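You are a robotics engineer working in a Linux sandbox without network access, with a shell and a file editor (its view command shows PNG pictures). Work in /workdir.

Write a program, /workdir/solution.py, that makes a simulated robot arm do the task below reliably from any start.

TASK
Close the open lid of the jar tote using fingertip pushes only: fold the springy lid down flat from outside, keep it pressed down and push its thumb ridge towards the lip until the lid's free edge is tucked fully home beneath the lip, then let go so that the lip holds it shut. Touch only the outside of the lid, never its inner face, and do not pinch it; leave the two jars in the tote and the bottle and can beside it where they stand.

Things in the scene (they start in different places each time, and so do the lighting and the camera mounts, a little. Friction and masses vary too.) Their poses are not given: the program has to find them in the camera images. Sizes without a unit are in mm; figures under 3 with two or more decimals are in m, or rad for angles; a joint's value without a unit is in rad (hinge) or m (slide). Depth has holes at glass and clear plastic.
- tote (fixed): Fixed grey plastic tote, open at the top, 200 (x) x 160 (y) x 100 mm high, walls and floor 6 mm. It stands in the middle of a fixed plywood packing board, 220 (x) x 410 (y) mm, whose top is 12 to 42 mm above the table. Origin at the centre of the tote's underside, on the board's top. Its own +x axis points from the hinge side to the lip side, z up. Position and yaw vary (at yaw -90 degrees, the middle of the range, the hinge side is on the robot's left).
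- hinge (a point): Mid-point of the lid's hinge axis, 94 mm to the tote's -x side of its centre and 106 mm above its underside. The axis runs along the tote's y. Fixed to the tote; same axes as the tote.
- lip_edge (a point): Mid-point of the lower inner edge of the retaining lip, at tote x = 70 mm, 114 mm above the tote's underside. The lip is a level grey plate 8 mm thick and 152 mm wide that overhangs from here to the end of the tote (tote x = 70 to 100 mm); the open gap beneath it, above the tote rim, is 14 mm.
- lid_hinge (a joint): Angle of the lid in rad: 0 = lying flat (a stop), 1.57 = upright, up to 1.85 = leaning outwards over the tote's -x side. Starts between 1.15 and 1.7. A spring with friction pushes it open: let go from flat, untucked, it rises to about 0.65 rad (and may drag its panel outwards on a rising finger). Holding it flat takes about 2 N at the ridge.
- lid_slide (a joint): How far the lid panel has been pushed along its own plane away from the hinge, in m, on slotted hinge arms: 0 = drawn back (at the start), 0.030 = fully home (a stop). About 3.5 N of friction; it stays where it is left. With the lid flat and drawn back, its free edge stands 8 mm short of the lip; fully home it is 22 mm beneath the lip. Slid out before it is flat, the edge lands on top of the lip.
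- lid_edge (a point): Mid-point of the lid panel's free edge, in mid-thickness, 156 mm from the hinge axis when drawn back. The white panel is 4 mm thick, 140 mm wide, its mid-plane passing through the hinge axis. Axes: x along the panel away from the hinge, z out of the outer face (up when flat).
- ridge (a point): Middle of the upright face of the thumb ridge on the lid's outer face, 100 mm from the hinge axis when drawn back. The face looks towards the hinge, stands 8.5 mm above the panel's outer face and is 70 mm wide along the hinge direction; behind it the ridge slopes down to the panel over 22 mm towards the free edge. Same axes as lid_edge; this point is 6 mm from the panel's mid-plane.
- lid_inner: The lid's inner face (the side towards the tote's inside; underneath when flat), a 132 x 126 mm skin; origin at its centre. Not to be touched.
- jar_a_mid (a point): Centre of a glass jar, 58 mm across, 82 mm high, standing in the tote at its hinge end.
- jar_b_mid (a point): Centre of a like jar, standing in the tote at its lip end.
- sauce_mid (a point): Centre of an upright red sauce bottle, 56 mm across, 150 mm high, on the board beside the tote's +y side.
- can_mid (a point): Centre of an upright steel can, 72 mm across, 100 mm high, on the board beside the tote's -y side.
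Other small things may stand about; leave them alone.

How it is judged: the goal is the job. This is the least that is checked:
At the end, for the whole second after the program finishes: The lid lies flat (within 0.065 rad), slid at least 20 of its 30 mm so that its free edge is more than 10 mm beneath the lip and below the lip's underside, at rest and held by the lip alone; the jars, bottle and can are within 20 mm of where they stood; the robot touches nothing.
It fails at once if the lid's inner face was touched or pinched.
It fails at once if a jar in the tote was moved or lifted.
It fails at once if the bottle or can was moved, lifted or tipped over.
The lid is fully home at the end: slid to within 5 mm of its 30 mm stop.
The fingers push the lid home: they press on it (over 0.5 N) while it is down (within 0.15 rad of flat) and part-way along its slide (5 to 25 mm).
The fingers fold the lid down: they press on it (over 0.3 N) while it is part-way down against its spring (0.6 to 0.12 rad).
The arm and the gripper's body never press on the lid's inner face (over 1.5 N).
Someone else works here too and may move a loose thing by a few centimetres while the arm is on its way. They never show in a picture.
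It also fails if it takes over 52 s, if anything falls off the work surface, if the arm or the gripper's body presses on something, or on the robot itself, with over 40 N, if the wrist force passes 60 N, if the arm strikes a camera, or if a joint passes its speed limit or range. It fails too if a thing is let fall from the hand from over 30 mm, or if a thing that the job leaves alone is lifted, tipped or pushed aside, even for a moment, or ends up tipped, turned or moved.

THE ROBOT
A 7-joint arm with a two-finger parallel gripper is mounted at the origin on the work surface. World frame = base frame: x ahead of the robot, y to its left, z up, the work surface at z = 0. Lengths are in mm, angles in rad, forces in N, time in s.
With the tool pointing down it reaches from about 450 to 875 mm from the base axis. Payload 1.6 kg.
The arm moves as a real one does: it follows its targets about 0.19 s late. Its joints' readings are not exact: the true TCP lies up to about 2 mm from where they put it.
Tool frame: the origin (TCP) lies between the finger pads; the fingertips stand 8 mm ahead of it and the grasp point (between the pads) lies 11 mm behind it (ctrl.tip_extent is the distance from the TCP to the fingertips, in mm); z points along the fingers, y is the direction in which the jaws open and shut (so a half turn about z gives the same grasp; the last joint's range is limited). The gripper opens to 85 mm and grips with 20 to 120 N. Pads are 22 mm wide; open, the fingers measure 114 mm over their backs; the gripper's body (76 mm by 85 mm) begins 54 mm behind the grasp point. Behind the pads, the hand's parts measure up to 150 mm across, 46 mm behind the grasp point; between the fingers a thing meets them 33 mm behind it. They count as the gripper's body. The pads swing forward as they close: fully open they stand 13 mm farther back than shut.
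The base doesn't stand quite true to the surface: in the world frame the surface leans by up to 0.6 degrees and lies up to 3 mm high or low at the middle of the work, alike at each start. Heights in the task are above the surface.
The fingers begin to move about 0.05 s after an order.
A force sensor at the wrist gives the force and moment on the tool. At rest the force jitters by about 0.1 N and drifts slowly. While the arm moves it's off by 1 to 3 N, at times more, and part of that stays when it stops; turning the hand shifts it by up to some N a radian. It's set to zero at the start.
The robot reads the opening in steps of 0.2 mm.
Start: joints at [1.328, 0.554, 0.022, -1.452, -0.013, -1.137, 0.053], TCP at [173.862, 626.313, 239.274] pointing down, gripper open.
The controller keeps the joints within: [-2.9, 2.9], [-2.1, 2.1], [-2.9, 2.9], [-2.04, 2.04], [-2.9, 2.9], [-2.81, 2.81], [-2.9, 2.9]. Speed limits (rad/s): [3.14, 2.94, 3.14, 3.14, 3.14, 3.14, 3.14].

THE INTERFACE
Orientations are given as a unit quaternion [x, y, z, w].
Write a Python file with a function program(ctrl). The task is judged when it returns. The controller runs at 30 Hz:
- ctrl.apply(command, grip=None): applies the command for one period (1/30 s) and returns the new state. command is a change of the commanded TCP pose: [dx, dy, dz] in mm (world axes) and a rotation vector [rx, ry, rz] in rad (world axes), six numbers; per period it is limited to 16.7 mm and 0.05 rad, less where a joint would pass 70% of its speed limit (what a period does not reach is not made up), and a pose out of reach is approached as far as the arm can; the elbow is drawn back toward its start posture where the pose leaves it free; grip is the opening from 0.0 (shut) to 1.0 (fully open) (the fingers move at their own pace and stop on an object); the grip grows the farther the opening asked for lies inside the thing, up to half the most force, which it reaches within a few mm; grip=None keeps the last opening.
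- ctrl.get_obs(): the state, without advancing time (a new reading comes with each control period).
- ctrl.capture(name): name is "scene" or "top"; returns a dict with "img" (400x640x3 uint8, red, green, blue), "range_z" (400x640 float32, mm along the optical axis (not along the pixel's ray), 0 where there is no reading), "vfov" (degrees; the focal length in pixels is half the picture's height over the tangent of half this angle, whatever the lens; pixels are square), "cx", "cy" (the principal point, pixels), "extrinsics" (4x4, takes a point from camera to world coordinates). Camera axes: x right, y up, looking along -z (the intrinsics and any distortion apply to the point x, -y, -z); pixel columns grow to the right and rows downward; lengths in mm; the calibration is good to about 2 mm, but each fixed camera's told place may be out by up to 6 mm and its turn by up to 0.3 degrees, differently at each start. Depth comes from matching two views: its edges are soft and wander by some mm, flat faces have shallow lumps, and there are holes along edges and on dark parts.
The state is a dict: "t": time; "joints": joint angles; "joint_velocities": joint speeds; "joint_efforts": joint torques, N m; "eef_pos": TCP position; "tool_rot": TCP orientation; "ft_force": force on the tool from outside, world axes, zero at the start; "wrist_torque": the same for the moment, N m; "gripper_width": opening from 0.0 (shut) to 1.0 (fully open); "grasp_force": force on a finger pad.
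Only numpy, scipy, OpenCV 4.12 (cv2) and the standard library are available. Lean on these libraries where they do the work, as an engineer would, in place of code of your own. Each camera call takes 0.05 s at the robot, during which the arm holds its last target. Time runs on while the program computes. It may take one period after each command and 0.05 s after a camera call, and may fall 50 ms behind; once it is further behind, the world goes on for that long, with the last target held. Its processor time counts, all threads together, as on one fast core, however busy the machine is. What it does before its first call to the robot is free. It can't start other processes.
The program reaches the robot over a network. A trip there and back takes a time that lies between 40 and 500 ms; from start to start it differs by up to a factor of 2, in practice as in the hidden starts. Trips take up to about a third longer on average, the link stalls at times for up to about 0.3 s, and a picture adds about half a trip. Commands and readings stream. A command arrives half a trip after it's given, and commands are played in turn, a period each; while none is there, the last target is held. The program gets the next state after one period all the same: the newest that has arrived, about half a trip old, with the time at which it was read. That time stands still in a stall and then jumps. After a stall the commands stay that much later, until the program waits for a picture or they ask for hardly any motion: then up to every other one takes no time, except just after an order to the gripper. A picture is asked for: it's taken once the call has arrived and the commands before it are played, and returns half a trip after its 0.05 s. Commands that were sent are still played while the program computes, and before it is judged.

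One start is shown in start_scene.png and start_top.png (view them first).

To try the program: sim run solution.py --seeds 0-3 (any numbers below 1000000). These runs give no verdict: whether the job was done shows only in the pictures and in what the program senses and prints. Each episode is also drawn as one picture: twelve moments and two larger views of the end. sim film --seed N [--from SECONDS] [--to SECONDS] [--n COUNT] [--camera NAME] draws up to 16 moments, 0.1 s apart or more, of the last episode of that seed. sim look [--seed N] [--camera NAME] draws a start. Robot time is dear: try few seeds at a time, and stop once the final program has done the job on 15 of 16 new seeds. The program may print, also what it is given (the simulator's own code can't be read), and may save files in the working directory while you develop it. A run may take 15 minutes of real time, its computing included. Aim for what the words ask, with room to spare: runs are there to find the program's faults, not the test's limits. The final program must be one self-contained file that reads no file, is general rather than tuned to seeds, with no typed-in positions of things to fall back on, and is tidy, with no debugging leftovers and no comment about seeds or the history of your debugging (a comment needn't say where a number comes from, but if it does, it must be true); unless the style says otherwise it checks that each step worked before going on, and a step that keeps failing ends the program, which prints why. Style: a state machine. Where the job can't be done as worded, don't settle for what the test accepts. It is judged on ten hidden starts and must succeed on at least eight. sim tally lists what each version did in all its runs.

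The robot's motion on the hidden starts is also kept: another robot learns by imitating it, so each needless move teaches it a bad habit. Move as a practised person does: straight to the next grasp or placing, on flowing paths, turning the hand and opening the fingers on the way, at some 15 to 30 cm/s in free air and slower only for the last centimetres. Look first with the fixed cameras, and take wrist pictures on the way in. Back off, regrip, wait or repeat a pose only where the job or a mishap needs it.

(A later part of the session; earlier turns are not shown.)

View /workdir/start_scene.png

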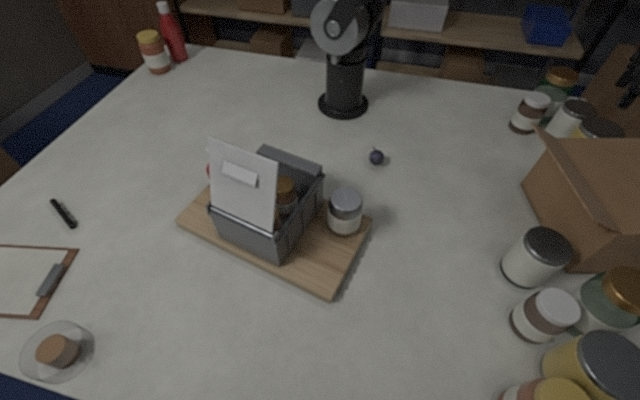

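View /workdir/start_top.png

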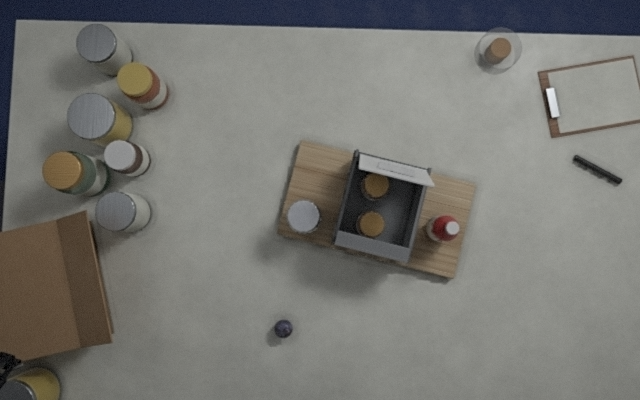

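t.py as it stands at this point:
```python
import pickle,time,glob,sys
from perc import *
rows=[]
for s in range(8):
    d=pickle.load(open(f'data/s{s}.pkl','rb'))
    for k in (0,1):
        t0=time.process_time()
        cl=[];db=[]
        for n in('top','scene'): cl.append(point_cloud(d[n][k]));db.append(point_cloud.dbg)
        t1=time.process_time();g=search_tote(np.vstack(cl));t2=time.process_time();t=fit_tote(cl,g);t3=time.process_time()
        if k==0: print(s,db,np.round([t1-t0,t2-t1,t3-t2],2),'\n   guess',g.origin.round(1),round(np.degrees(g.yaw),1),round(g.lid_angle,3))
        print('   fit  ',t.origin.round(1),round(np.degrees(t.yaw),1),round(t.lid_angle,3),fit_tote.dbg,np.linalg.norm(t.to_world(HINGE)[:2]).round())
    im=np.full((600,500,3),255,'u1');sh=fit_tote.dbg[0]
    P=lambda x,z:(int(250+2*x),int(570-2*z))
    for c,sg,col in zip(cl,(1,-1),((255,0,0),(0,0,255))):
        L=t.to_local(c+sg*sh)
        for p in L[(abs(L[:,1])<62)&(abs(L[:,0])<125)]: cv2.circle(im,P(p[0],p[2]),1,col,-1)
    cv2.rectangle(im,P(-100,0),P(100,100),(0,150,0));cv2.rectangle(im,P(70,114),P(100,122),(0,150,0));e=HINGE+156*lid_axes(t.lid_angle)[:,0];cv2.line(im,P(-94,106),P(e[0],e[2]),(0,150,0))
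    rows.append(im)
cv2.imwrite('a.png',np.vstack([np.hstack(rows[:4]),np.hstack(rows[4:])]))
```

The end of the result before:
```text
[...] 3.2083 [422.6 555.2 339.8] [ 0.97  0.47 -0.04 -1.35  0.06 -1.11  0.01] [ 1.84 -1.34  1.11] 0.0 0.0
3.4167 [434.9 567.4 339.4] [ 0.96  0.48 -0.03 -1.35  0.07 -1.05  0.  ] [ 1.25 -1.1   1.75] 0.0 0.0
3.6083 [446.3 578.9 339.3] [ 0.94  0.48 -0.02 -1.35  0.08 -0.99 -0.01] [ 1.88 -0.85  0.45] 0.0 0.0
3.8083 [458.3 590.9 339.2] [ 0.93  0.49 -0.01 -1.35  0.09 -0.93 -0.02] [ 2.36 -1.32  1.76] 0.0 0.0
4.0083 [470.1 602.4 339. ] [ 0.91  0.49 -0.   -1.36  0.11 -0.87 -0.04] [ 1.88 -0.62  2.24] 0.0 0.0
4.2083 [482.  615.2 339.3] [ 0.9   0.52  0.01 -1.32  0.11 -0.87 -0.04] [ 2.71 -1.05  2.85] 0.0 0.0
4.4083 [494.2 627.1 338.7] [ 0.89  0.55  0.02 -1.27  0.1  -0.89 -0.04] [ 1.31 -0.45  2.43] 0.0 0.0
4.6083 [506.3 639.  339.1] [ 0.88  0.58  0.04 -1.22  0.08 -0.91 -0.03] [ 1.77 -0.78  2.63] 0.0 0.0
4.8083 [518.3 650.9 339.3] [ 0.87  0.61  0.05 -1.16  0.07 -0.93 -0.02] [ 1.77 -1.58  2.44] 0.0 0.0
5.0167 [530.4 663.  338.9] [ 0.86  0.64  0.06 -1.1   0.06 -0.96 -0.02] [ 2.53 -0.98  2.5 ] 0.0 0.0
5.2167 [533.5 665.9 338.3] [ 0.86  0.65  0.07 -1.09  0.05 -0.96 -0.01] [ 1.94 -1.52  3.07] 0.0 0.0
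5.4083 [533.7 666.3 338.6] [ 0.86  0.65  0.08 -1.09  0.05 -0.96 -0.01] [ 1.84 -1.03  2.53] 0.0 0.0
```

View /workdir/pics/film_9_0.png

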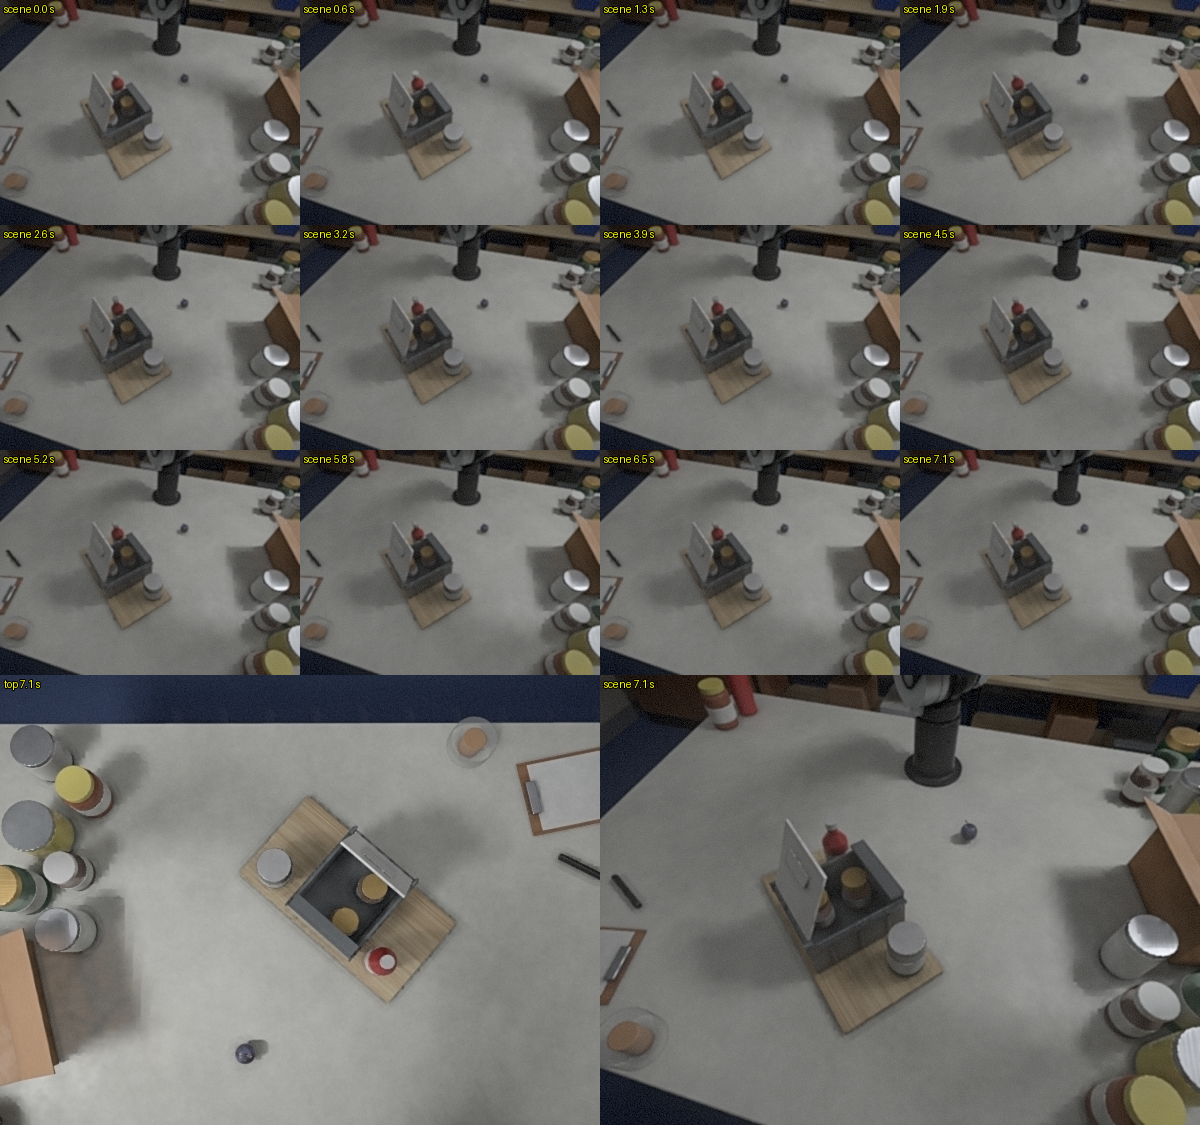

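```bash
cd /workdir; cat > k3.py <<'E'
import pickle,numpy as np
from scipy.spatial.transform import Rotation as R
L,_,_=pickle.load(open('data/kin.pkl','rb'))
A=[];b=[]
for o in L:
    q=o['joints'];Rz=lambda a:R.from_euler('z',a);Ry=lambda a:R.from_euler('y',a)
    r0=Rz(q[0]);r1=r0*Ry(q[1])*Rz(q[2]);r2=r1*Ry(-q[3]);r3=r2*Rz(q[4])*Ry(-q[5])
    A.append(np.array([[0,0,1],r1.apply([0,0,1]),r2.apply([0,0,1]),r3.apply([0,0,1]),r0.apply([1,0,0]),r0.apply([0,1,0]),r1.apply([1,0,0]),r2.apply([1,0,0]),r3.apply([1,0,0]),r3.apply([0,1,0]),r1.apply([0,1,0])]).T);b.append(o['eef_pos'])
A=np.vstack(A);b=np.hstack(b);x=np.linalg.lstsq(A,b,rcond=None)[0];print(x.round(1),np.abs(A@x-b).max())
E
python3 k3.py; sim look --seed 0 --camera xx
```

```text
[281.  511.6 417.2 300.5   0.   82.7   0.   -0.    0.  -45.9 -64.4] 1.0231815394945443e-12
refused: cameras: scene, top
```

```bash
cd /workdir; cat > solution.py <<'E'
"""Close the jar tote's lid with one fingertip stroke: fold it flat, then push it home under the lip.

The tote and lid are found by fitting their known shape to the depth of both fixed cameras.
The shut fingertips meet the lid's outer face just short of the thumb ridge and follow it round
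the hinge; the flat stop and the home stop are found by force. Units: mm, rad, N, s.
"""
from collections import Counter, deque
from dataclasses import dataclass
from enum import Enum, auto

import cv2
import numpy as np
from scipy import ndimage
from scipy.interpolate import BSpline
from scipy.optimize import least_squares
from scipy.spatial.transform import Rotation

# The tote in its own frame. A box is (lowest corner, highest corner).
HINGE = np.array([-94.0, 0.0, 106.0])
BOARD_HALF_X, BOARD_HALF_Y = 110.0, 205.0
FIXED_BOXES = np.array([
    [(-BOARD_HALF_X, -BOARD_HALF_Y, -42), (BOARD_HALF_X, BOARD_HALF_Y, 0)],
    [(-100, -80, 0), (100, 80, 6)],       # floor
    [(-100, -80, 0), (-94, 80, 100)],     # four walls
    [(94, -80, 0), (100, 80, 100)],
    [(-100, -80, 0), (100, -74, 100)],
    [(-100, 74, 0), (100, 80, 100)],
    [(70, -76, 114), (100, 76, 122)],     # lip
])

# The lid in its own frame: origin on the hinge, x along the panel, z out of the outer face.
LID_LENGTH, LID_HALF_WIDTH, LID_FACE = 156.0, 70.0, 2.0
RIDGE_X, RIDGE_HEIGHT, RIDGE_LENGTH = 100.0, 8.5, 22.0
SLIDE_TRAVEL = 30.0

# The robot. The "tip" is the edge of the shut fingertips that leads towards the lip.
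PERIOD = 1 / 30
PAD_HALF_WIDTH = 11.0
SHOULDER = np.array([0.0, 0.0, 281.0])
WRIST_BEHIND_TIP = 308.0
WRIST_REACH = 895.0
# Spheres round the shut hand: distance behind the fingertips, sideways offset, radius.
HAND_SPHERES = np.array([(10, 0, 14), (35, 0, 22), (65, -35, 24), (65, 35, 24),
                         (105, -25, 42), (105, 25, 42), (150, 0, 45)], float)

# Plan-view grid over the work surface.
GRID_CORNER, GRID_CELL, GRID_SHAPE = np.array([0.0, -800.0]), 10.0, (110, 160)

# The stroke.
RIDGE_GAP = 20.0            # the tip lands this far on the hinge side of the ridge
STANDOFF = 18.0             # the fold starts this far off the outer face
HAND_TO_LID_ANGLE = 0.52    # keeps the hand's body off an upright lid
HOVER = 12.0                # the slow press starts this far above flat
ON_LIP_HEIGHT = 6.0         # a stop felt this far above flat is the top of the lip
HOME_TOLERANCE = 12.0       # how far the home stop may be from where the cameras put it
LID_MARGIN, CLUTTER_MARGIN, CAMERA_MARGIN = 25.0, 35.0, 170.0
TRAVEL_SPEED, FOLD_SPEED, TOUCH_SPEED, PUSH_SPEED, FEEL_SPEED = 300.0, 150.0, 90.0, 50.0, 14.0
ACCELERATION, TURN_SPEED = 700.0, 1.0
FLAT_FORCE, HOME_FORCE, BUMP_FORCE = 4.0, 10.0, 18.0
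MAX_TRIES = 3


class StepFailed(Exception):
    """A step did not have the effect it should."""


# ---------------------------------------------------------------- perception

def lid_axes(angle):
    return Rotation.from_euler("y", -angle).as_matrix()


@dataclass
class Tote:
    origin: np.ndarray
    yaw: float
    lid_angle: float = 0.0
    lid_slide: float = 0.0

    def __post_init__(self):
        self.axes = Rotation.from_euler("z", self.yaw).as_matrix()

    def to_local(self, points):
        return (points - self.origin) @ self.axes

    def to_lid(self, points, angle):
        return (self.to_local(points) - HINGE) @ lid_axes(angle)

    def from_lid(self, points, angle):
        return (np.asarray(points) @ lid_axes(angle).T + HINGE) @ self.axes.T + self.origin

    def lid_box(self):
        return np.array([(0, -LID_HALF_WIDTH, -LID_FACE),
                         (LID_LENGTH + self.lid_slide, LID_HALF_WIDTH, LID_FACE)])


def camera_position(picture):
    return np.asarray(picture["extrinsics"])[:3, 3]


def point_cloud(picture):
    """World points of a picture, with the depth scaled and levelled to put the table at z = 0."""
    depth = picture["range_z"]
    focal = depth.shape[0] / 2 / np.tan(np.radians(picture["vfov"]) / 2)
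    rows, cols = 2 * np.array(np.nonzero(depth[::2, ::2]))
    rays = np.column_stack([cols - picture["cx"], picture["cy"] - rows, np.full(len(rows), -focal)]) / focal
    eye = camera_position(picture)
    points = eye + (rays * depth[rows, cols, None]) @ np.asarray(picture["extrinsics"])[:3, :3].T

    low = points[np.abs(points[:, 2]) < 40][::5]
    if len(low) < 500:
        raise StepFailed("the table does not show in the depth picture")
    design = np.column_stack([low[:, :2], np.ones(len(low))])
    plane = np.array([0, 0, np.median(low[:, 2])])
    for band in (12, 7, 5):
        table = np.abs(low[:, 2] - design @ plane) < band
        plane = np.linalg.lstsq(design[table], low[table, 2], rcond=None)[0]
    scale = eye[2] / (eye[2] - low[table, 2].mean())
    height = points[:, 2] - points[:, :2] @ plane[:2] - plane[2]
    return np.column_stack([eye[:2] + scale * (points[:, :2] - eye[:2]), scale * height])


def plan_view(points, values):
    """The greatest of the points' values in each grid cell, 0 where there is none."""
    index = np.round((points[:, :2] - GRID_CORNER) / GRID_CELL).astype(int)
    inside = np.all((index >= 0) & (index < GRID_SHAPE), axis=1)
    view = np.zeros(GRID_SHAPE)
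    np.maximum.at(view, tuple(index[inside].T), np.broadcast_to(values, len(points))[inside])
    return view


def search_tote(points):
    """Rough pose, from matching plan views of the board, the rim and the raised lid at every yaw."""
    def layer(low, high):
        return plan_view(points[(points[:, 2] > low) & (points[:, 2] < high)], 1.0)

    seen = np.dstack([layer(8, 48) - layer(-10, 5), layer(105, 170), layer(200, 310)]).astype(np.float32)
    half = 26
    gx, gy = np.mgrid[-half:half + 1, -half:half + 1] * GRID_CELL
    matches = []
    for yaw in np.radians(np.arange(0, 360, 10)):
        x, y = gx * np.cos(yaw) + gy * np.sin(yaw), np.abs(gy * np.cos(yaw) - gx * np.sin(yaw))
        off_board = np.maximum(np.abs(x) - BOARD_HALF_X, y - BOARD_HALF_Y)
        off_tote = np.maximum(np.abs(x) - 100, y - 80)
        board = 0.5 * ((off_board < 0) & (off_tote > 0)) - 0.5 * ((off_board > 0) & (off_board < 25))
        rim = (off_tote < 3) & ((off_tote > -9) | (x > 70))
        lid = (x > -120) & (x < -25) & (y < LID_HALF_WIDTH)
        scores = cv2.matchTemplate(seen, np.dstack([board, rim, lid]).astype(np.float32), cv2.TM_CCORR)
        _, score, _, (col, row) = cv2.minMaxLoc(scores)
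        matches.append((score, yaw, row + half, col + half))
    _, yaw, *cell = max(matches)
    tote = Tote(np.append(GRID_CORNER + np.array(cell) * GRID_CELL, 0.0), yaw)

    x, y, z = tote.to_local(points).T
    on_board = (np.abs(x) < 95) & (np.abs(y) > 100) & (np.abs(y) < 190) & (z > 5) & (z < 50)
    if on_board.sum() < 200:
        raise StepFailed("no packing board in sight")
    tote.origin[2] = np.median(z[on_board])
    x, y, z = tote.to_lid(points, 0).T
    on_lid = (np.abs(y) < 60) & (z > 60) & (np.hypot(x, z) < LID_LENGTH + 10)
    if on_lid.sum() < 30:
        raise StepFailed("no open lid in sight")
    tote.lid_angle = np.median(np.arctan2(z[on_lid], x[on_lid]))
    return tote


def faces_towards(boxes, eye):
    """Those faces of the boxes that are turned to the eye, as boxes without thickness."""
    faces = []
    for box in boxes:
        nearest = np.clip(eye, *box)
        for axis in np.flatnonzero(nearest != eye):
            faces.append(box.copy())
            faces[-1][:, axis] = nearest[axis]
    return faces


def match_faces(tote, cloud, eye, band):
    """Which points lie within band of a visible face; their faces; and whether those are the lid's."""
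    fixed = faces_towards(FIXED_BOXES, tote.to_local(eye))
    lid = faces_towards([tote.lid_box()], tote.to_lid(eye, tote.lid_angle))
    groups = ((tote.to_local(cloud), fixed), (tote.to_lid(cloud, tote.lid_angle), lid))
    distance = np.array([np.linalg.norm(points - np.clip(points, *face), axis=1)
                         for points, faces in groups for face in faces])
    near = distance.min(axis=0) < band
    choice = distance.argmin(axis=0)[near]
    return near, np.array(fixed + lid)[choice], choice >= len(fixed)


def fit_tote(clouds, eyes, guess):
    """Refine the pose by ICP. Also returns the shift of each cloud that makes the two agree."""
    def unpack(p):
        return Tote(p[:3], p[3], p[4]), (p[5:], -p[5:])

    def residuals(p, matches):
        tote, shifts = unpack(p)
        misses = [shifts[0]]
        for cloud, shift, (near, faces, on_lid) in zip(clouds, shifts, matches):
            points = cloud[near] + shift
            local = np.where(on_lid[:, None], tote.to_lid(points, tote.lid_angle), tote.to_local(points))
            misses.append((local - np.clip(local, faces[:, 0], faces[:, 1])).ravel())
        return np.concatenate(misses)

    clouds = [cloud[(np.linalg.norm(cloud[:, :2] - guess.origin[:2], axis=1) < 240) & (cloud[:, 2] > 7)][::3]
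              for cloud in clouds]
    p = np.array([*guess.origin, guess.yaw, guess.lid_angle, 0, 0, 0])
    for band in (20, 12, 8, 5):
        tote, shifts = unpack(p)
        matches = [match_faces(tote, cloud + shift, eye, band) for cloud, shift, eye in zip(clouds, shifts, eyes)]
        p = least_squares(residuals, p, args=(matches,), loss="soft_l1", f_scale=band / 3,
                          x_scale=[1, 1, 1, 0.01, 0.01, 1, 1, 1], max_nfev=4).x
    tote, shifts = unpack(p)
    explained = np.concatenate([near for near, _, _ in matches]).mean()
    if explained < 0.5 or not 0.4 < tote.lid_angle < 1.95:
        raise StepFailed(f"the tote's shape fits badly ({explained:.0%} of points, lid at {tote.lid_angle:.2f} rad)")
    return tote, shifts


def measure_lid(tote, points):
    """The lid's angle, from its outer face, and its slide, from where the ridge stands."""
    points = points[np.linalg.norm(tote.to_lid(points, 0), axis=1) < LID_LENGTH + SLIDE_TRAVEL]

    def support(misses):
        return np.exp(-(misses / 3) ** 2).sum()

    def face_support(angle):
        x, y, z = tote.to_lid(points, angle).T
        return support(z[(x > 50) & (x < LID_LENGTH) & (np.abs(y) < 60)] - LID_FACE)

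    angle = max(np.arange(0, 1.85, 0.015), key=face_support)
    x, y, z = tote.to_lid(points, angle).T
    strip = (x > 70) & (x < LID_LENGTH) & (np.abs(y) < 30) & (np.abs(z) < 15)
    if strip.sum() < 50:
        raise StepFailed("the lid's ridge is out of sight")

    def ridge_support(slide):
        profile = np.interp(x[strip] - RIDGE_X - slide, [-3, 3, RIDGE_LENGTH], [0, 0.85 * RIDGE_HEIGHT, 0])
        return support(z[strip] - LID_FACE - profile)

    return angle, max(np.arange(0, SLIDE_TRAVEL + 5, 0.5), key=ridge_support)


def safe_heights(points, tote, tip):
    """Plan view of the least tip height that clears everything but the lid and the robot itself."""
    in_lid = tote.to_lid(points, tote.lid_angle)
    over_tote = np.all(np.abs(tote.to_local(points)[:, :2]) < (110, 90), axis=1)
    lid = over_tote | (np.linalg.norm(in_lid - np.clip(in_lid, *tote.lid_box()), axis=1) < 40)
    hand = (np.linalg.norm(points[:, :2] - tip[:2], axis=1) < 100) & (points[:, 2] > tip[2] - 10)
    arm = (points[:, 2] > 320) | (np.linalg.norm(points[:, :2], axis=1) < 200)
    things = points[~(lid | hand | arm)]
    heights = ndimage.maximum_filter(ndimage.median_filter(plan_view(things, things[:, 2]), 3), 15)
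    rim = tote.origin[2] + FIXED_BOXES[:, 1, 2].max()
    return ndimage.gaussian_filter(np.maximum(heights, rim), 1.5) + CLUTTER_MARGIN


# ---------------------------------------------------------------- paths
# A pose is (x, y, z, heading, lean): the tip's place, the compass direction in which it pushes,
# and how far the fingers point that way from straight down. A path is an array of poses.

def hand_axes(poses):
    """The hand's leading, sideways and pointing directions."""
    heading, lean = poses[..., 3], poses[..., 4, None]
    ahead = np.stack([np.cos(heading), np.sin(heading), np.zeros_like(heading)], axis=-1)
    up = np.array([0.0, 0.0, 1.0])
    leading = np.cos(lean) * ahead + np.sin(lean) * up
    pointing = np.sin(lean) * ahead - np.cos(lean) * up
    return leading, np.cross(pointing, leading), pointing


def hand_points(poses, behind, aside=0.0):
    """Points on the hand, given by how far behind and beside the fingertips' middle they are."""
    leading, sideways, pointing = hand_axes(poses)
    return poses[..., :3] - PAD_HALF_WIDTH * leading - behind * pointing + aside * sideways


def ease(share):
    share = np.clip(share, 0, 1)
    return share * share * (3 - 2 * share)


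def line(pose, offset):
    return np.linspace(pose, pose + [*offset, 0, 0], 60)


def fold_path(tote, heading):
    """Arc about the hinge from just off the outer face to just above flat, straightening the hand."""
    contact = (RIDGE_X + tote.lid_slide - RIDGE_GAP, 0, LID_FACE)
    angles = np.linspace(tote.lid_angle + STANDOFF / contact[0], HOVER / contact[0], 80)
    tips = np.array([tote.from_lid(contact, angle) for angle in angles])
    for lean in np.linspace(max(0.0, tote.lid_angle - np.pi / 2 + HAND_TO_LID_ANGLE), 0, 30):
        wrist = hand_points(np.array([*tips[0], heading, lean]), WRIST_BEHIND_TIP)
        if np.linalg.norm(wrist - SHOULDER) < WRIST_REACH:
            break
    leans = lean * ease(np.linspace(1, -0.1, len(tips)))
    return np.column_stack([tips, np.full(len(tips), heading), leans])


def approach_path(start, fold, tote, heights, eyes):
    """A short, smooth spline into the fold that clears the lid, the clutter and the cameras."""
    goal = fold[0]
    outward = (goal - fold[1])[:3] / np.linalg.norm((goal - fold[1])[:3])
    knots = np.r_[0, 0, 0, np.linspace(0, 1, 5), 1, 1, 1]
    behind, aside, radius = HAND_SPHERES.T

    def build(free, count):
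        share = np.linspace(0, 1, count)
        controls = np.vstack([start[:3], free.reshape(-1, 3), goal[:3] + 12 * outward, goal[:3]])
        turned = np.column_stack([ease(share / 0.7), ease((share - 0.3) / 0.65)])
        return np.hstack([BSpline(knots, controls, 3)(share), start[3:] + turned * (goal - start)[3:]])

    def shortfalls(path):
        spheres = tote.to_lid(hand_points(path[:, None], behind[:, None], aside[:, None]), tote.lid_angle)
        lid_gap = (np.linalg.norm(spheres - np.clip(spheres, *tote.lid_box()), axis=2) - radius).min(axis=1)
        floor = ndimage.map_coordinates(heights, ((path[:, :2] - GRID_CORNER) / GRID_CELL).T, order=1, mode="nearest")
        wrist = hand_points(path, WRIST_BEHIND_TIP)
        short = np.array([LID_MARGIN - lid_gap, floor - path[:, 2],
                          np.linalg.norm(wrist - SHOULDER, axis=1) - WRIST_REACH - 15,
                          *[CAMERA_MARGIN - np.linalg.norm(wrist - eye, axis=1) for eye in eyes]])
        # The two ends are given, so their own shortfall is excused close to them.
        excused = [short[:, [end]] - 0.3 * np.linalg.norm(path[:, :3] - path[end, :3], axis=1) for end in (0, -1)]
        return np.maximum(short - np.maximum(np.maximum(*excused), 0), 0)

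    def residuals(free):
        path = build(free, 50)
        length = np.linalg.norm(np.diff(path[:, :3], axis=0), axis=1).sum()
        bends = np.diff(path[:, :3], 2, axis=0) * np.linspace(1, 4, len(path) - 2)[:, None]
        return np.concatenate([[0.02 * length], bends.ravel(), shortfalls(path).ravel()])

    guess = np.linspace(start[:3], goal[:3] + 50 * outward, 4)
    guess[:3, 2] = tote.from_lid((LID_LENGTH, 0, 0), tote.lid_angle)[2] + 60
    guess[3, 2] += 50
    path = build(least_squares(residuals, guess.ravel(), ftol=1e-3, max_nfev=25).x, 300)
    if shortfalls(path).max() > LID_MARGIN / 2:
        raise StepFailed("no clear way to the outside of the lid")
    return path


def timed(path, top_speed, start_speed=0.0, end_speed=0.0):
    """One pose per control period along the path, within the speed and acceleration limits."""
    steps = np.diff(path, axis=0)
    lengths = np.linalg.norm(steps[:, :3], axis=1)
    rates = steps / lengths[:, None]
    curvature = np.linalg.norm(np.diff(rates[:, :3], axis=0), axis=1) / lengths[1:]
    turning = np.linalg.norm(rates[1:, 3:], axis=1)
    limit = np.minimum(np.sqrt(ACCELERATION / (curvature + 1e-9)), TURN_SPEED / (turning + 1e-9))
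    speed = np.minimum(np.r_[start_speed, limit, end_speed], top_speed)
    for i in range(len(lengths)):
        speed[i + 1] = min(speed[i + 1], np.sqrt(speed[i] ** 2 + 2 * ACCELERATION * lengths[i]))
    for i in reversed(range(len(lengths))):
        speed[i] = min(speed[i], np.sqrt(speed[i + 1] ** 2 + 2 * ACCELERATION * lengths[i]))
    times = np.r_[0, np.cumsum(2 * lengths / (speed[:-1] + speed[1:]))]
    ticks = np.linspace(0, times[-1], int(np.ceil(times[-1] / PERIOD)) + 1)[1:]
    return np.column_stack([np.interp(ticks, times, column) for column in path.T])


# ---------------------------------------------------------------- the arm

class Arm:
    """Streams tip poses to the controller, with the fingers shut."""

    def __init__(self, ctrl, tote):
        self.ctrl = ctrl
        self.state = ctrl.get_obs()
        self.forces = deque([self.state["ft_force"]], maxlen=12)
        self.tcp = np.array(self.state["eef_pos"])
        self.rotation = Rotation.from_quat(self.state["tool_rot"])
        # Lead with whichever side of the hand faces the lip once the base has swung to the tote.
        swing = np.arctan2(tote.origin[1], tote.origin[0]) - np.arctan2(self.tcp[1], self.tcp[0])
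        tool_x = self.rotation.apply([1, 0, 0])
        heading = np.arctan2(tool_x[1], tool_x[0])
        half_turns = round((tote.yaw - swing - heading) / np.pi)
        self.side = -1 if half_turns % 2 else 1
        self.tip_in_tool = np.array([self.side * PAD_HALF_WIDTH, 0, ctrl.tip_extent])
        self.pose = np.array([*self.tip, heading + half_turns * np.pi, 0.0])

    @property
    def tip(self):
        """Where the tip is, as against self.pose, where it was told to be."""
        return self.state["eef_pos"] + Rotation.from_quat(self.state["tool_rot"]).apply(self.tip_in_tool)

    @property
    def force(self):
        return self.state["ft_force"]

    def recent_force(self):
        return np.median(self.forces, axis=0)

    def step(self, pose):
        leading, sideways, pointing = hand_axes(pose)
        rotation = Rotation.from_matrix(np.column_stack([self.side * leading, self.side * sideways, pointing]))
        tcp = pose[:3] - rotation.apply(self.tip_in_tool)
        self.state = self.ctrl.apply(np.r_[tcp - self.tcp, (rotation * self.rotation.inv()).as_rotvec()], grip=0.0)
        self.pose, self.tcp, self.rotation = pose, tcp, rotation
        self.forces.append(self.force)

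    def follow(self, poses, until=lambda: False):
        """Play the poses; returns whether until() cut them short."""
        for pose in poses:
            self.step(pose)
            if until():
                return True
        return False

    def halt(self, offset=0.0):
        """Take back the lead that the target has over the lagging arm."""
        lead = self.tip + offset - self.pose[:3]
        count = int(np.linalg.norm(lead) // 12) + 2
        self.follow(np.linspace(self.pose, self.pose + [*lead, 0, 0], count)[1:])

    def bumped(self):
        return np.linalg.norm(self.force) > BUMP_FORCE


# ---------------------------------------------------------------- the state machine

class State(Enum):
    LOOK = auto()
    APPROACH = auto()
    FOLD = auto()
    PRESS = auto()
    DRAW_BACK = auto()
    TUCK = auto()
    RELEASE = auto()
    INSPECT = auto()
    DONE = auto()
    FAILED = auto()


class LidCloser:
    """Each state's method returns the next state, or raises StepFailed."""

    def __init__(self, ctrl):
        self.ctrl = ctrl
        self.arm = self.tote = self.shifts = self.eyes = self.heights = self.arc = None
        self.felt_home = False

    def run(self):
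        # state: (what it does, where to go on from if that fails)
        table = {
            State.LOOK: (self.look, State.LOOK),
            State.APPROACH: (self.approach, State.INSPECT),
            State.FOLD: (self.fold, State.RELEASE),
            State.PRESS: (self.press, State.RELEASE),
            State.DRAW_BACK: (self.draw_back, State.RELEASE),
            State.TUCK: (self.tuck, State.RELEASE),
            State.RELEASE: (self.release, State.FAILED),
            State.INSPECT: (self.inspect, State.INSPECT),
        }
        state, tries = State.LOOK, Counter()
        while state in table:
            action, fallback = table[state]
            tries[state] += 1
            try:
                state = action()
            except StepFailed as why:
                print(f"{state.name} failed: {why}")
                state = fallback
            if tries[state] >= MAX_TRIES:
                print(f"{state.name} has been tried {MAX_TRIES} times")
                state = State.FAILED
        print("Done: the lid is shut." if state is State.DONE else "Giving up: the lid is not known to be shut.")

    def capture(self):
        return [self.ctrl.capture(name) for name in ("top", "scene")]

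    def tip_over_lid(self):
        """The tip's distance from the hinge along the flat lid, and its height above the outer face."""
        along, _, height = self.tote.to_lid(self.arm.tip, 0)
        return along, height - LID_FACE

    def look(self):
        pictures = self.capture()
        clouds = [point_cloud(picture) for picture in pictures]
        self.eyes = [camera_position(picture) for picture in pictures]
        points = np.vstack(clouds)
        self.tote, self.shifts = fit_tote(clouds, self.eyes, search_tote(points))
        self.arm = Arm(self.ctrl, self.tote)
        self.heights = safe_heights(points, self.tote, self.arm.tip)
        print(f"Tote at {self.tote.origin.round()}, yaw {self.tote.yaw:.2f}, lid at {self.tote.lid_angle:.2f} rad")
        return State.APPROACH

    def approach(self):
        arm = self.arm
        self.felt_home = False
        self.arc = fold_path(self.tote, self.tote.yaw)
        path = approach_path(arm.pose, self.arc, self.tote, self.heights, self.eyes)
        if arm.follow(timed(path, TRAVEL_SPEED, end_speed=TOUCH_SPEED), arm.bumped):
            arm.halt(LID_MARGIN * arm.force / np.linalg.norm(arm.force))
            raise StepFailed("the hand met something on the way")
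        return State.FOLD

    def fold(self):
        arm = self.arm
        if arm.follow(timed(self.arc, FOLD_SPEED, TOUCH_SPEED, FEEL_SPEED), arm.bumped):
            arm.halt()
            raise StepFailed("the lid jammed on its way down")
        return State.PRESS

    def press(self):
        arm = self.arm

        def stopped():
            return arm.force[2] - arm.recent_force()[2] > FLAT_FORCE or arm.bumped()

        if not arm.follow(timed(line(arm.pose, (0, 0, -HOVER - 12)), FEEL_SPEED, FEEL_SPEED), stopped):
            raise StepFailed("no stop was felt under the lid")
        _, height = self.tip_over_lid()
        arm.halt((0, 0, 1.0))
        print(f"Lid stopped {height:+.1f} mm from where flat was expected")
        return State.TUCK

    def draw_back(self):
        return State.PRESS

    def tuck(self):
        arm, ahead = self.arm, self.tote.axes[:, 0]
        home = RIDGE_X + SLIDE_TRAVEL
        unloaded = arm.recent_force()
        path = line(arm.pose, (home + HOME_TOLERANCE + 5 - self.tip_over_lid()[0]) * ahead)
        speeds = np.interp(self.tote.to_lid(path[:, :3], 0)[:, 0], [home - 14, home - 4], [PUSH_SPEED, FEEL_SPEED])
        if not arm.follow(timed(path, speeds), lambda: (unloaded - arm.force) @ ahead > HOME_FORCE):
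            raise StepFailed("the fingertips slipped past the ridge")
        miss = self.tip_over_lid()[0] - home
        arm.halt(-ahead)
        print(f"Ridge stopped {miss:+.1f} mm from where home was expected")
        if miss < -HOME_TOLERANCE:
            raise StepFailed("the lid stopped short of home")
        self.felt_home = True
        return State.RELEASE

    def release(self):
        """Lift off up and back, so that an untucked lid would rise without being dragged outwards."""
        arm = self.arm
        if arm.follow(timed(line(arm.pose, self.tote.axes @ (-35, 0, 90)), TRAVEL_SPEED)):
            raise StepFailed("x")
        arm.follow([arm.pose] * 30, lambda: np.linalg.norm(arm.tip - arm.pose[:3]) < 15)
        return State.INSPECT

    def inspect(self):
        points = np.vstack([point_cloud(picture) + shift for picture, shift in zip(self.capture(), self.shifts)])
        angle, slide = measure_lid(self.tote, points)
        self.tote.lid_angle, self.tote.lid_slide = angle, min(slide, SLIDE_TRAVEL)
        print(f"Lid seen at {angle:.3f} rad, slid {slide:.1f} mm")
        return State.DONE


def program(ctrl):
    cv2.setNumThreads(1)
    LidCloser(ctrl).run()
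E
cat > t.py <<'E'
import pickle,time
from solution import *
import solution as S
cv2.setNumThreads(1)
class C:
    tip_extent=8.
    def __init__(s,d,k): s.d=d;s.k=k
    def capture(s,n): return s.d[n][s.k]
    def get_obs(s): return s.d['obs']
ims=[]
for s in range(8):
    d=pickle.load(open(f'data/s{s}.pkl','rb'))
    for k in (0,1):
        m=LidCloser(C(d,k));t0=time.process_time();m.look();t1=time.process_time()
    arc=fold_path(m.tote,m.tote.yaw);p=approach_path(m.arm.pose,arc,m.tote,m.heights,m.eyes);t2=time.process_time()
    T=timed(p,300,0,90);F=timed(arc,150,90,14)
    print('   ',m.shifts[0].round(1),round(t1-t0,2),round(t2-t1,2),len(T),len(F),arc[0].round(2),m.arm.pose.round(2));print('   ',(np.linalg.norm(np.diff(T[:,:3],axis=0),axis=1)*30)[::4].round())
    im=cv2.resize(cv2.applyColorMap(np.clip(m.heights-100,0,255).astype('u1'),cv2.COLORMAP_BONE),None,fx=5,fy=5,interpolation=0)
    P=lambda q:(int((q[1]+805)/2),int((q[0]+5)/2))
    for q in np.vstack([T,F]):
        cv2.circle(im,P(q),1,(0,255,255),-1);l=m.tote.to_local(q[:3]);cv2.circle(im,(int(480+l[0]),int(720-l[2]*1)-70),1,(0,255,0),-1)
    a=m.tote.lid_angle
    cv2.polylines(im,[np.array([P(m.tote.from_lid(c,a)) for c in[(0,-70,0),(0,70,0),(156,70,0),(156,-70,0)]])],True,(0,0,255))
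    cv2.line(im,(386,544),(int(386+156*np.cos(a)),int(544-156*np.sin(a))),(0,0,255))
    ims.append(im[:,280:780])
cv2.imwrite('a.png',np.vstack([np.hstack(ims[:4]),np.hstack(ims[4:])]))
E
OPENBLAS_NUM_THREADS=1 python3 t.py
```

View /workdir/a.png

```text
Tote at [566. -65.  13.], yaw 2.42, lid at 1.17 rad
Tote at [566. -66.  13.], yaw 2.42, lid at 1.17 rad
    [-5.3 -3.1  0. ] 0.17 0.04 113 24 [ 6.2712e+02 -1.1998e+02  1.9856e+02  2.4200e+00  1.2000e-01] [170.74 615.22 230.46   4.44   0.  ]
    [ 49. 119. 218. 297. 298. 298. 298. 298. 298. 298. 298. 298. 298. 298.
 298. 298. 290. 268. 251. 237. 226. 219. 219. 242. 295. 263. 196. 105.]
Tote at [554. 130.  17.], yaw 3.81, lid at 1.56 rad
Tote at [554. 131.  17.], yaw 3.82, lid at 1.57 rad
    [ 4.1 -5.3 -0.2] 0.18 0.03 77 30 [6.4241e+02 2.0144e+02 2.0017e+02 3.8200e+00 5.2000e-01] [170.74 615.22 230.45   4.44   0.  ]
    [ 38. 124. 216. 296. 296. 296. 296. 296. 296. 296. 296. 296. 296. 296.
 296. 296. 271. 180.  92.]
Tote at [536. -54.  37.], yaw 2.53, lid at 1.34 rad
Tote at [536. -54.  37.], yaw 2.53, lid at 1.34 rad
    [-3.7  1.5 -0.2] 0.17 0.06 112 26 [ 6.1416e+02 -1.0896e+02  2.2268e+02  2.5300e+00  2.9000e-01] [170.73 615.23 230.46   4.44   0.  ]
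    [ 50. 121. 221. 300. 300. 300. 300. 300. 300. 300. 300. 300. 300. 300.
 300. 300. 300. 283. 262. 243. 229. 218. 218. 250. 270. 266. 177.  88.]
Tote at [519. -75.  36.], yaw 3.27, lid at 1.15 rad
Tote at [518. -75.  36.], yaw 3.27, lid at 1.15 rad
    [-0.8  1.5 -0.2] 0.18 0.05 95 23 [ 5.9795e+02 -6.5280e+01  2.2121e+02  3.2700e+00  1.0000e-01] [170.74 615.22 230.46   4.44   0.  ]
    [ 44. 125. 216. 296. 297. 297. 297. 297. 297. 297. 297. 297. 297. 297.
 297. 297. 297. 297. 297. 297. 297. 229. 138.  82.]
Tote at [590.   3.  42.], yaw 2.52, lid at 1.53 rad
Tote at [590.   3.  42.], yaw 2.52, lid at 1.54 rad
    [ 0.5 -0.8 -0.1] 0.18 0.07 117 29 [ 6.7985e+02 -6.2000e+01  2.2586e+02  2.5200e+00  4.9000e-01] [170.74 615.23 230.46   4.44   0.  ]
    [ 52. 124. 219. 297. 298. 298. 298. 298. 298. 298. 298. 298. 298. 298.
 298. 298. 298. 298. 279. 254. 233. 214. 199. 191. 204. 235. 260. 199.
 106.]
Tote at [581.  86.  28.], yaw 2.82, lid at 1.46 rad
Tote at [581.  86.  27.], yaw 2.83, lid at 1.46 rad
    [ 1.1 -1.3  0.3] 0.18 0.05 103 28 [6.8067e+02 5.3480e+01 2.1269e+02 2.8300e+00 4.1000e-01] [170.74 615.21 230.46   4.44   0.  ]
    [ 48. 120. 218. 298. 298. 298. 298. 298. 298. 298. 298. 298. 298. 298.
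 298. 298. 287. 259. 237. 221. 218. 251. 274. 242. 150.  77.]
Tote at [557. -45.  23.], yaw 2.96, lid at 1.49 rad
Tote at [557. -45.  23.], yaw 2.96, lid at 1.50 rad
    [ 2.6  0.9 -0.2] 0.18 0.06 102 29 [ 6.6314e+02 -6.4630e+01  2.0808e+02  2.9600e+00  4.5000e-01] [170.76 615.22 230.46   4.44   0.  ]
    [ 47. 122. 220. 299. 299. 299. 299. 299. 299. 299. 299. 299. 299. 299.
 299. 299. 299. 299. 293. 281. 286. 299. 299. 218. 125.  83.]
Tote at [563. 113.  36.], yaw 2.73, lid at 1.27 rad
Tote at [564. 113.  36.], yaw 2.73, lid at 1.27 rad
    [-1.2 -0.1 -0.4] 0.19 0.06 99 25 [6.4602e+02 7.6510e+01 2.2167e+02 2.7300e+00 2.2000e-01] [170.75 615.21 230.45   4.44   0.  ]
    [ 46. 123. 220. 298. 298. 298. 298. 298. 298. 298. 298. 298. 298. 298.
 285. 258. 237. 221. 210. 209. 242. 269. 241. 148.  80.]
```

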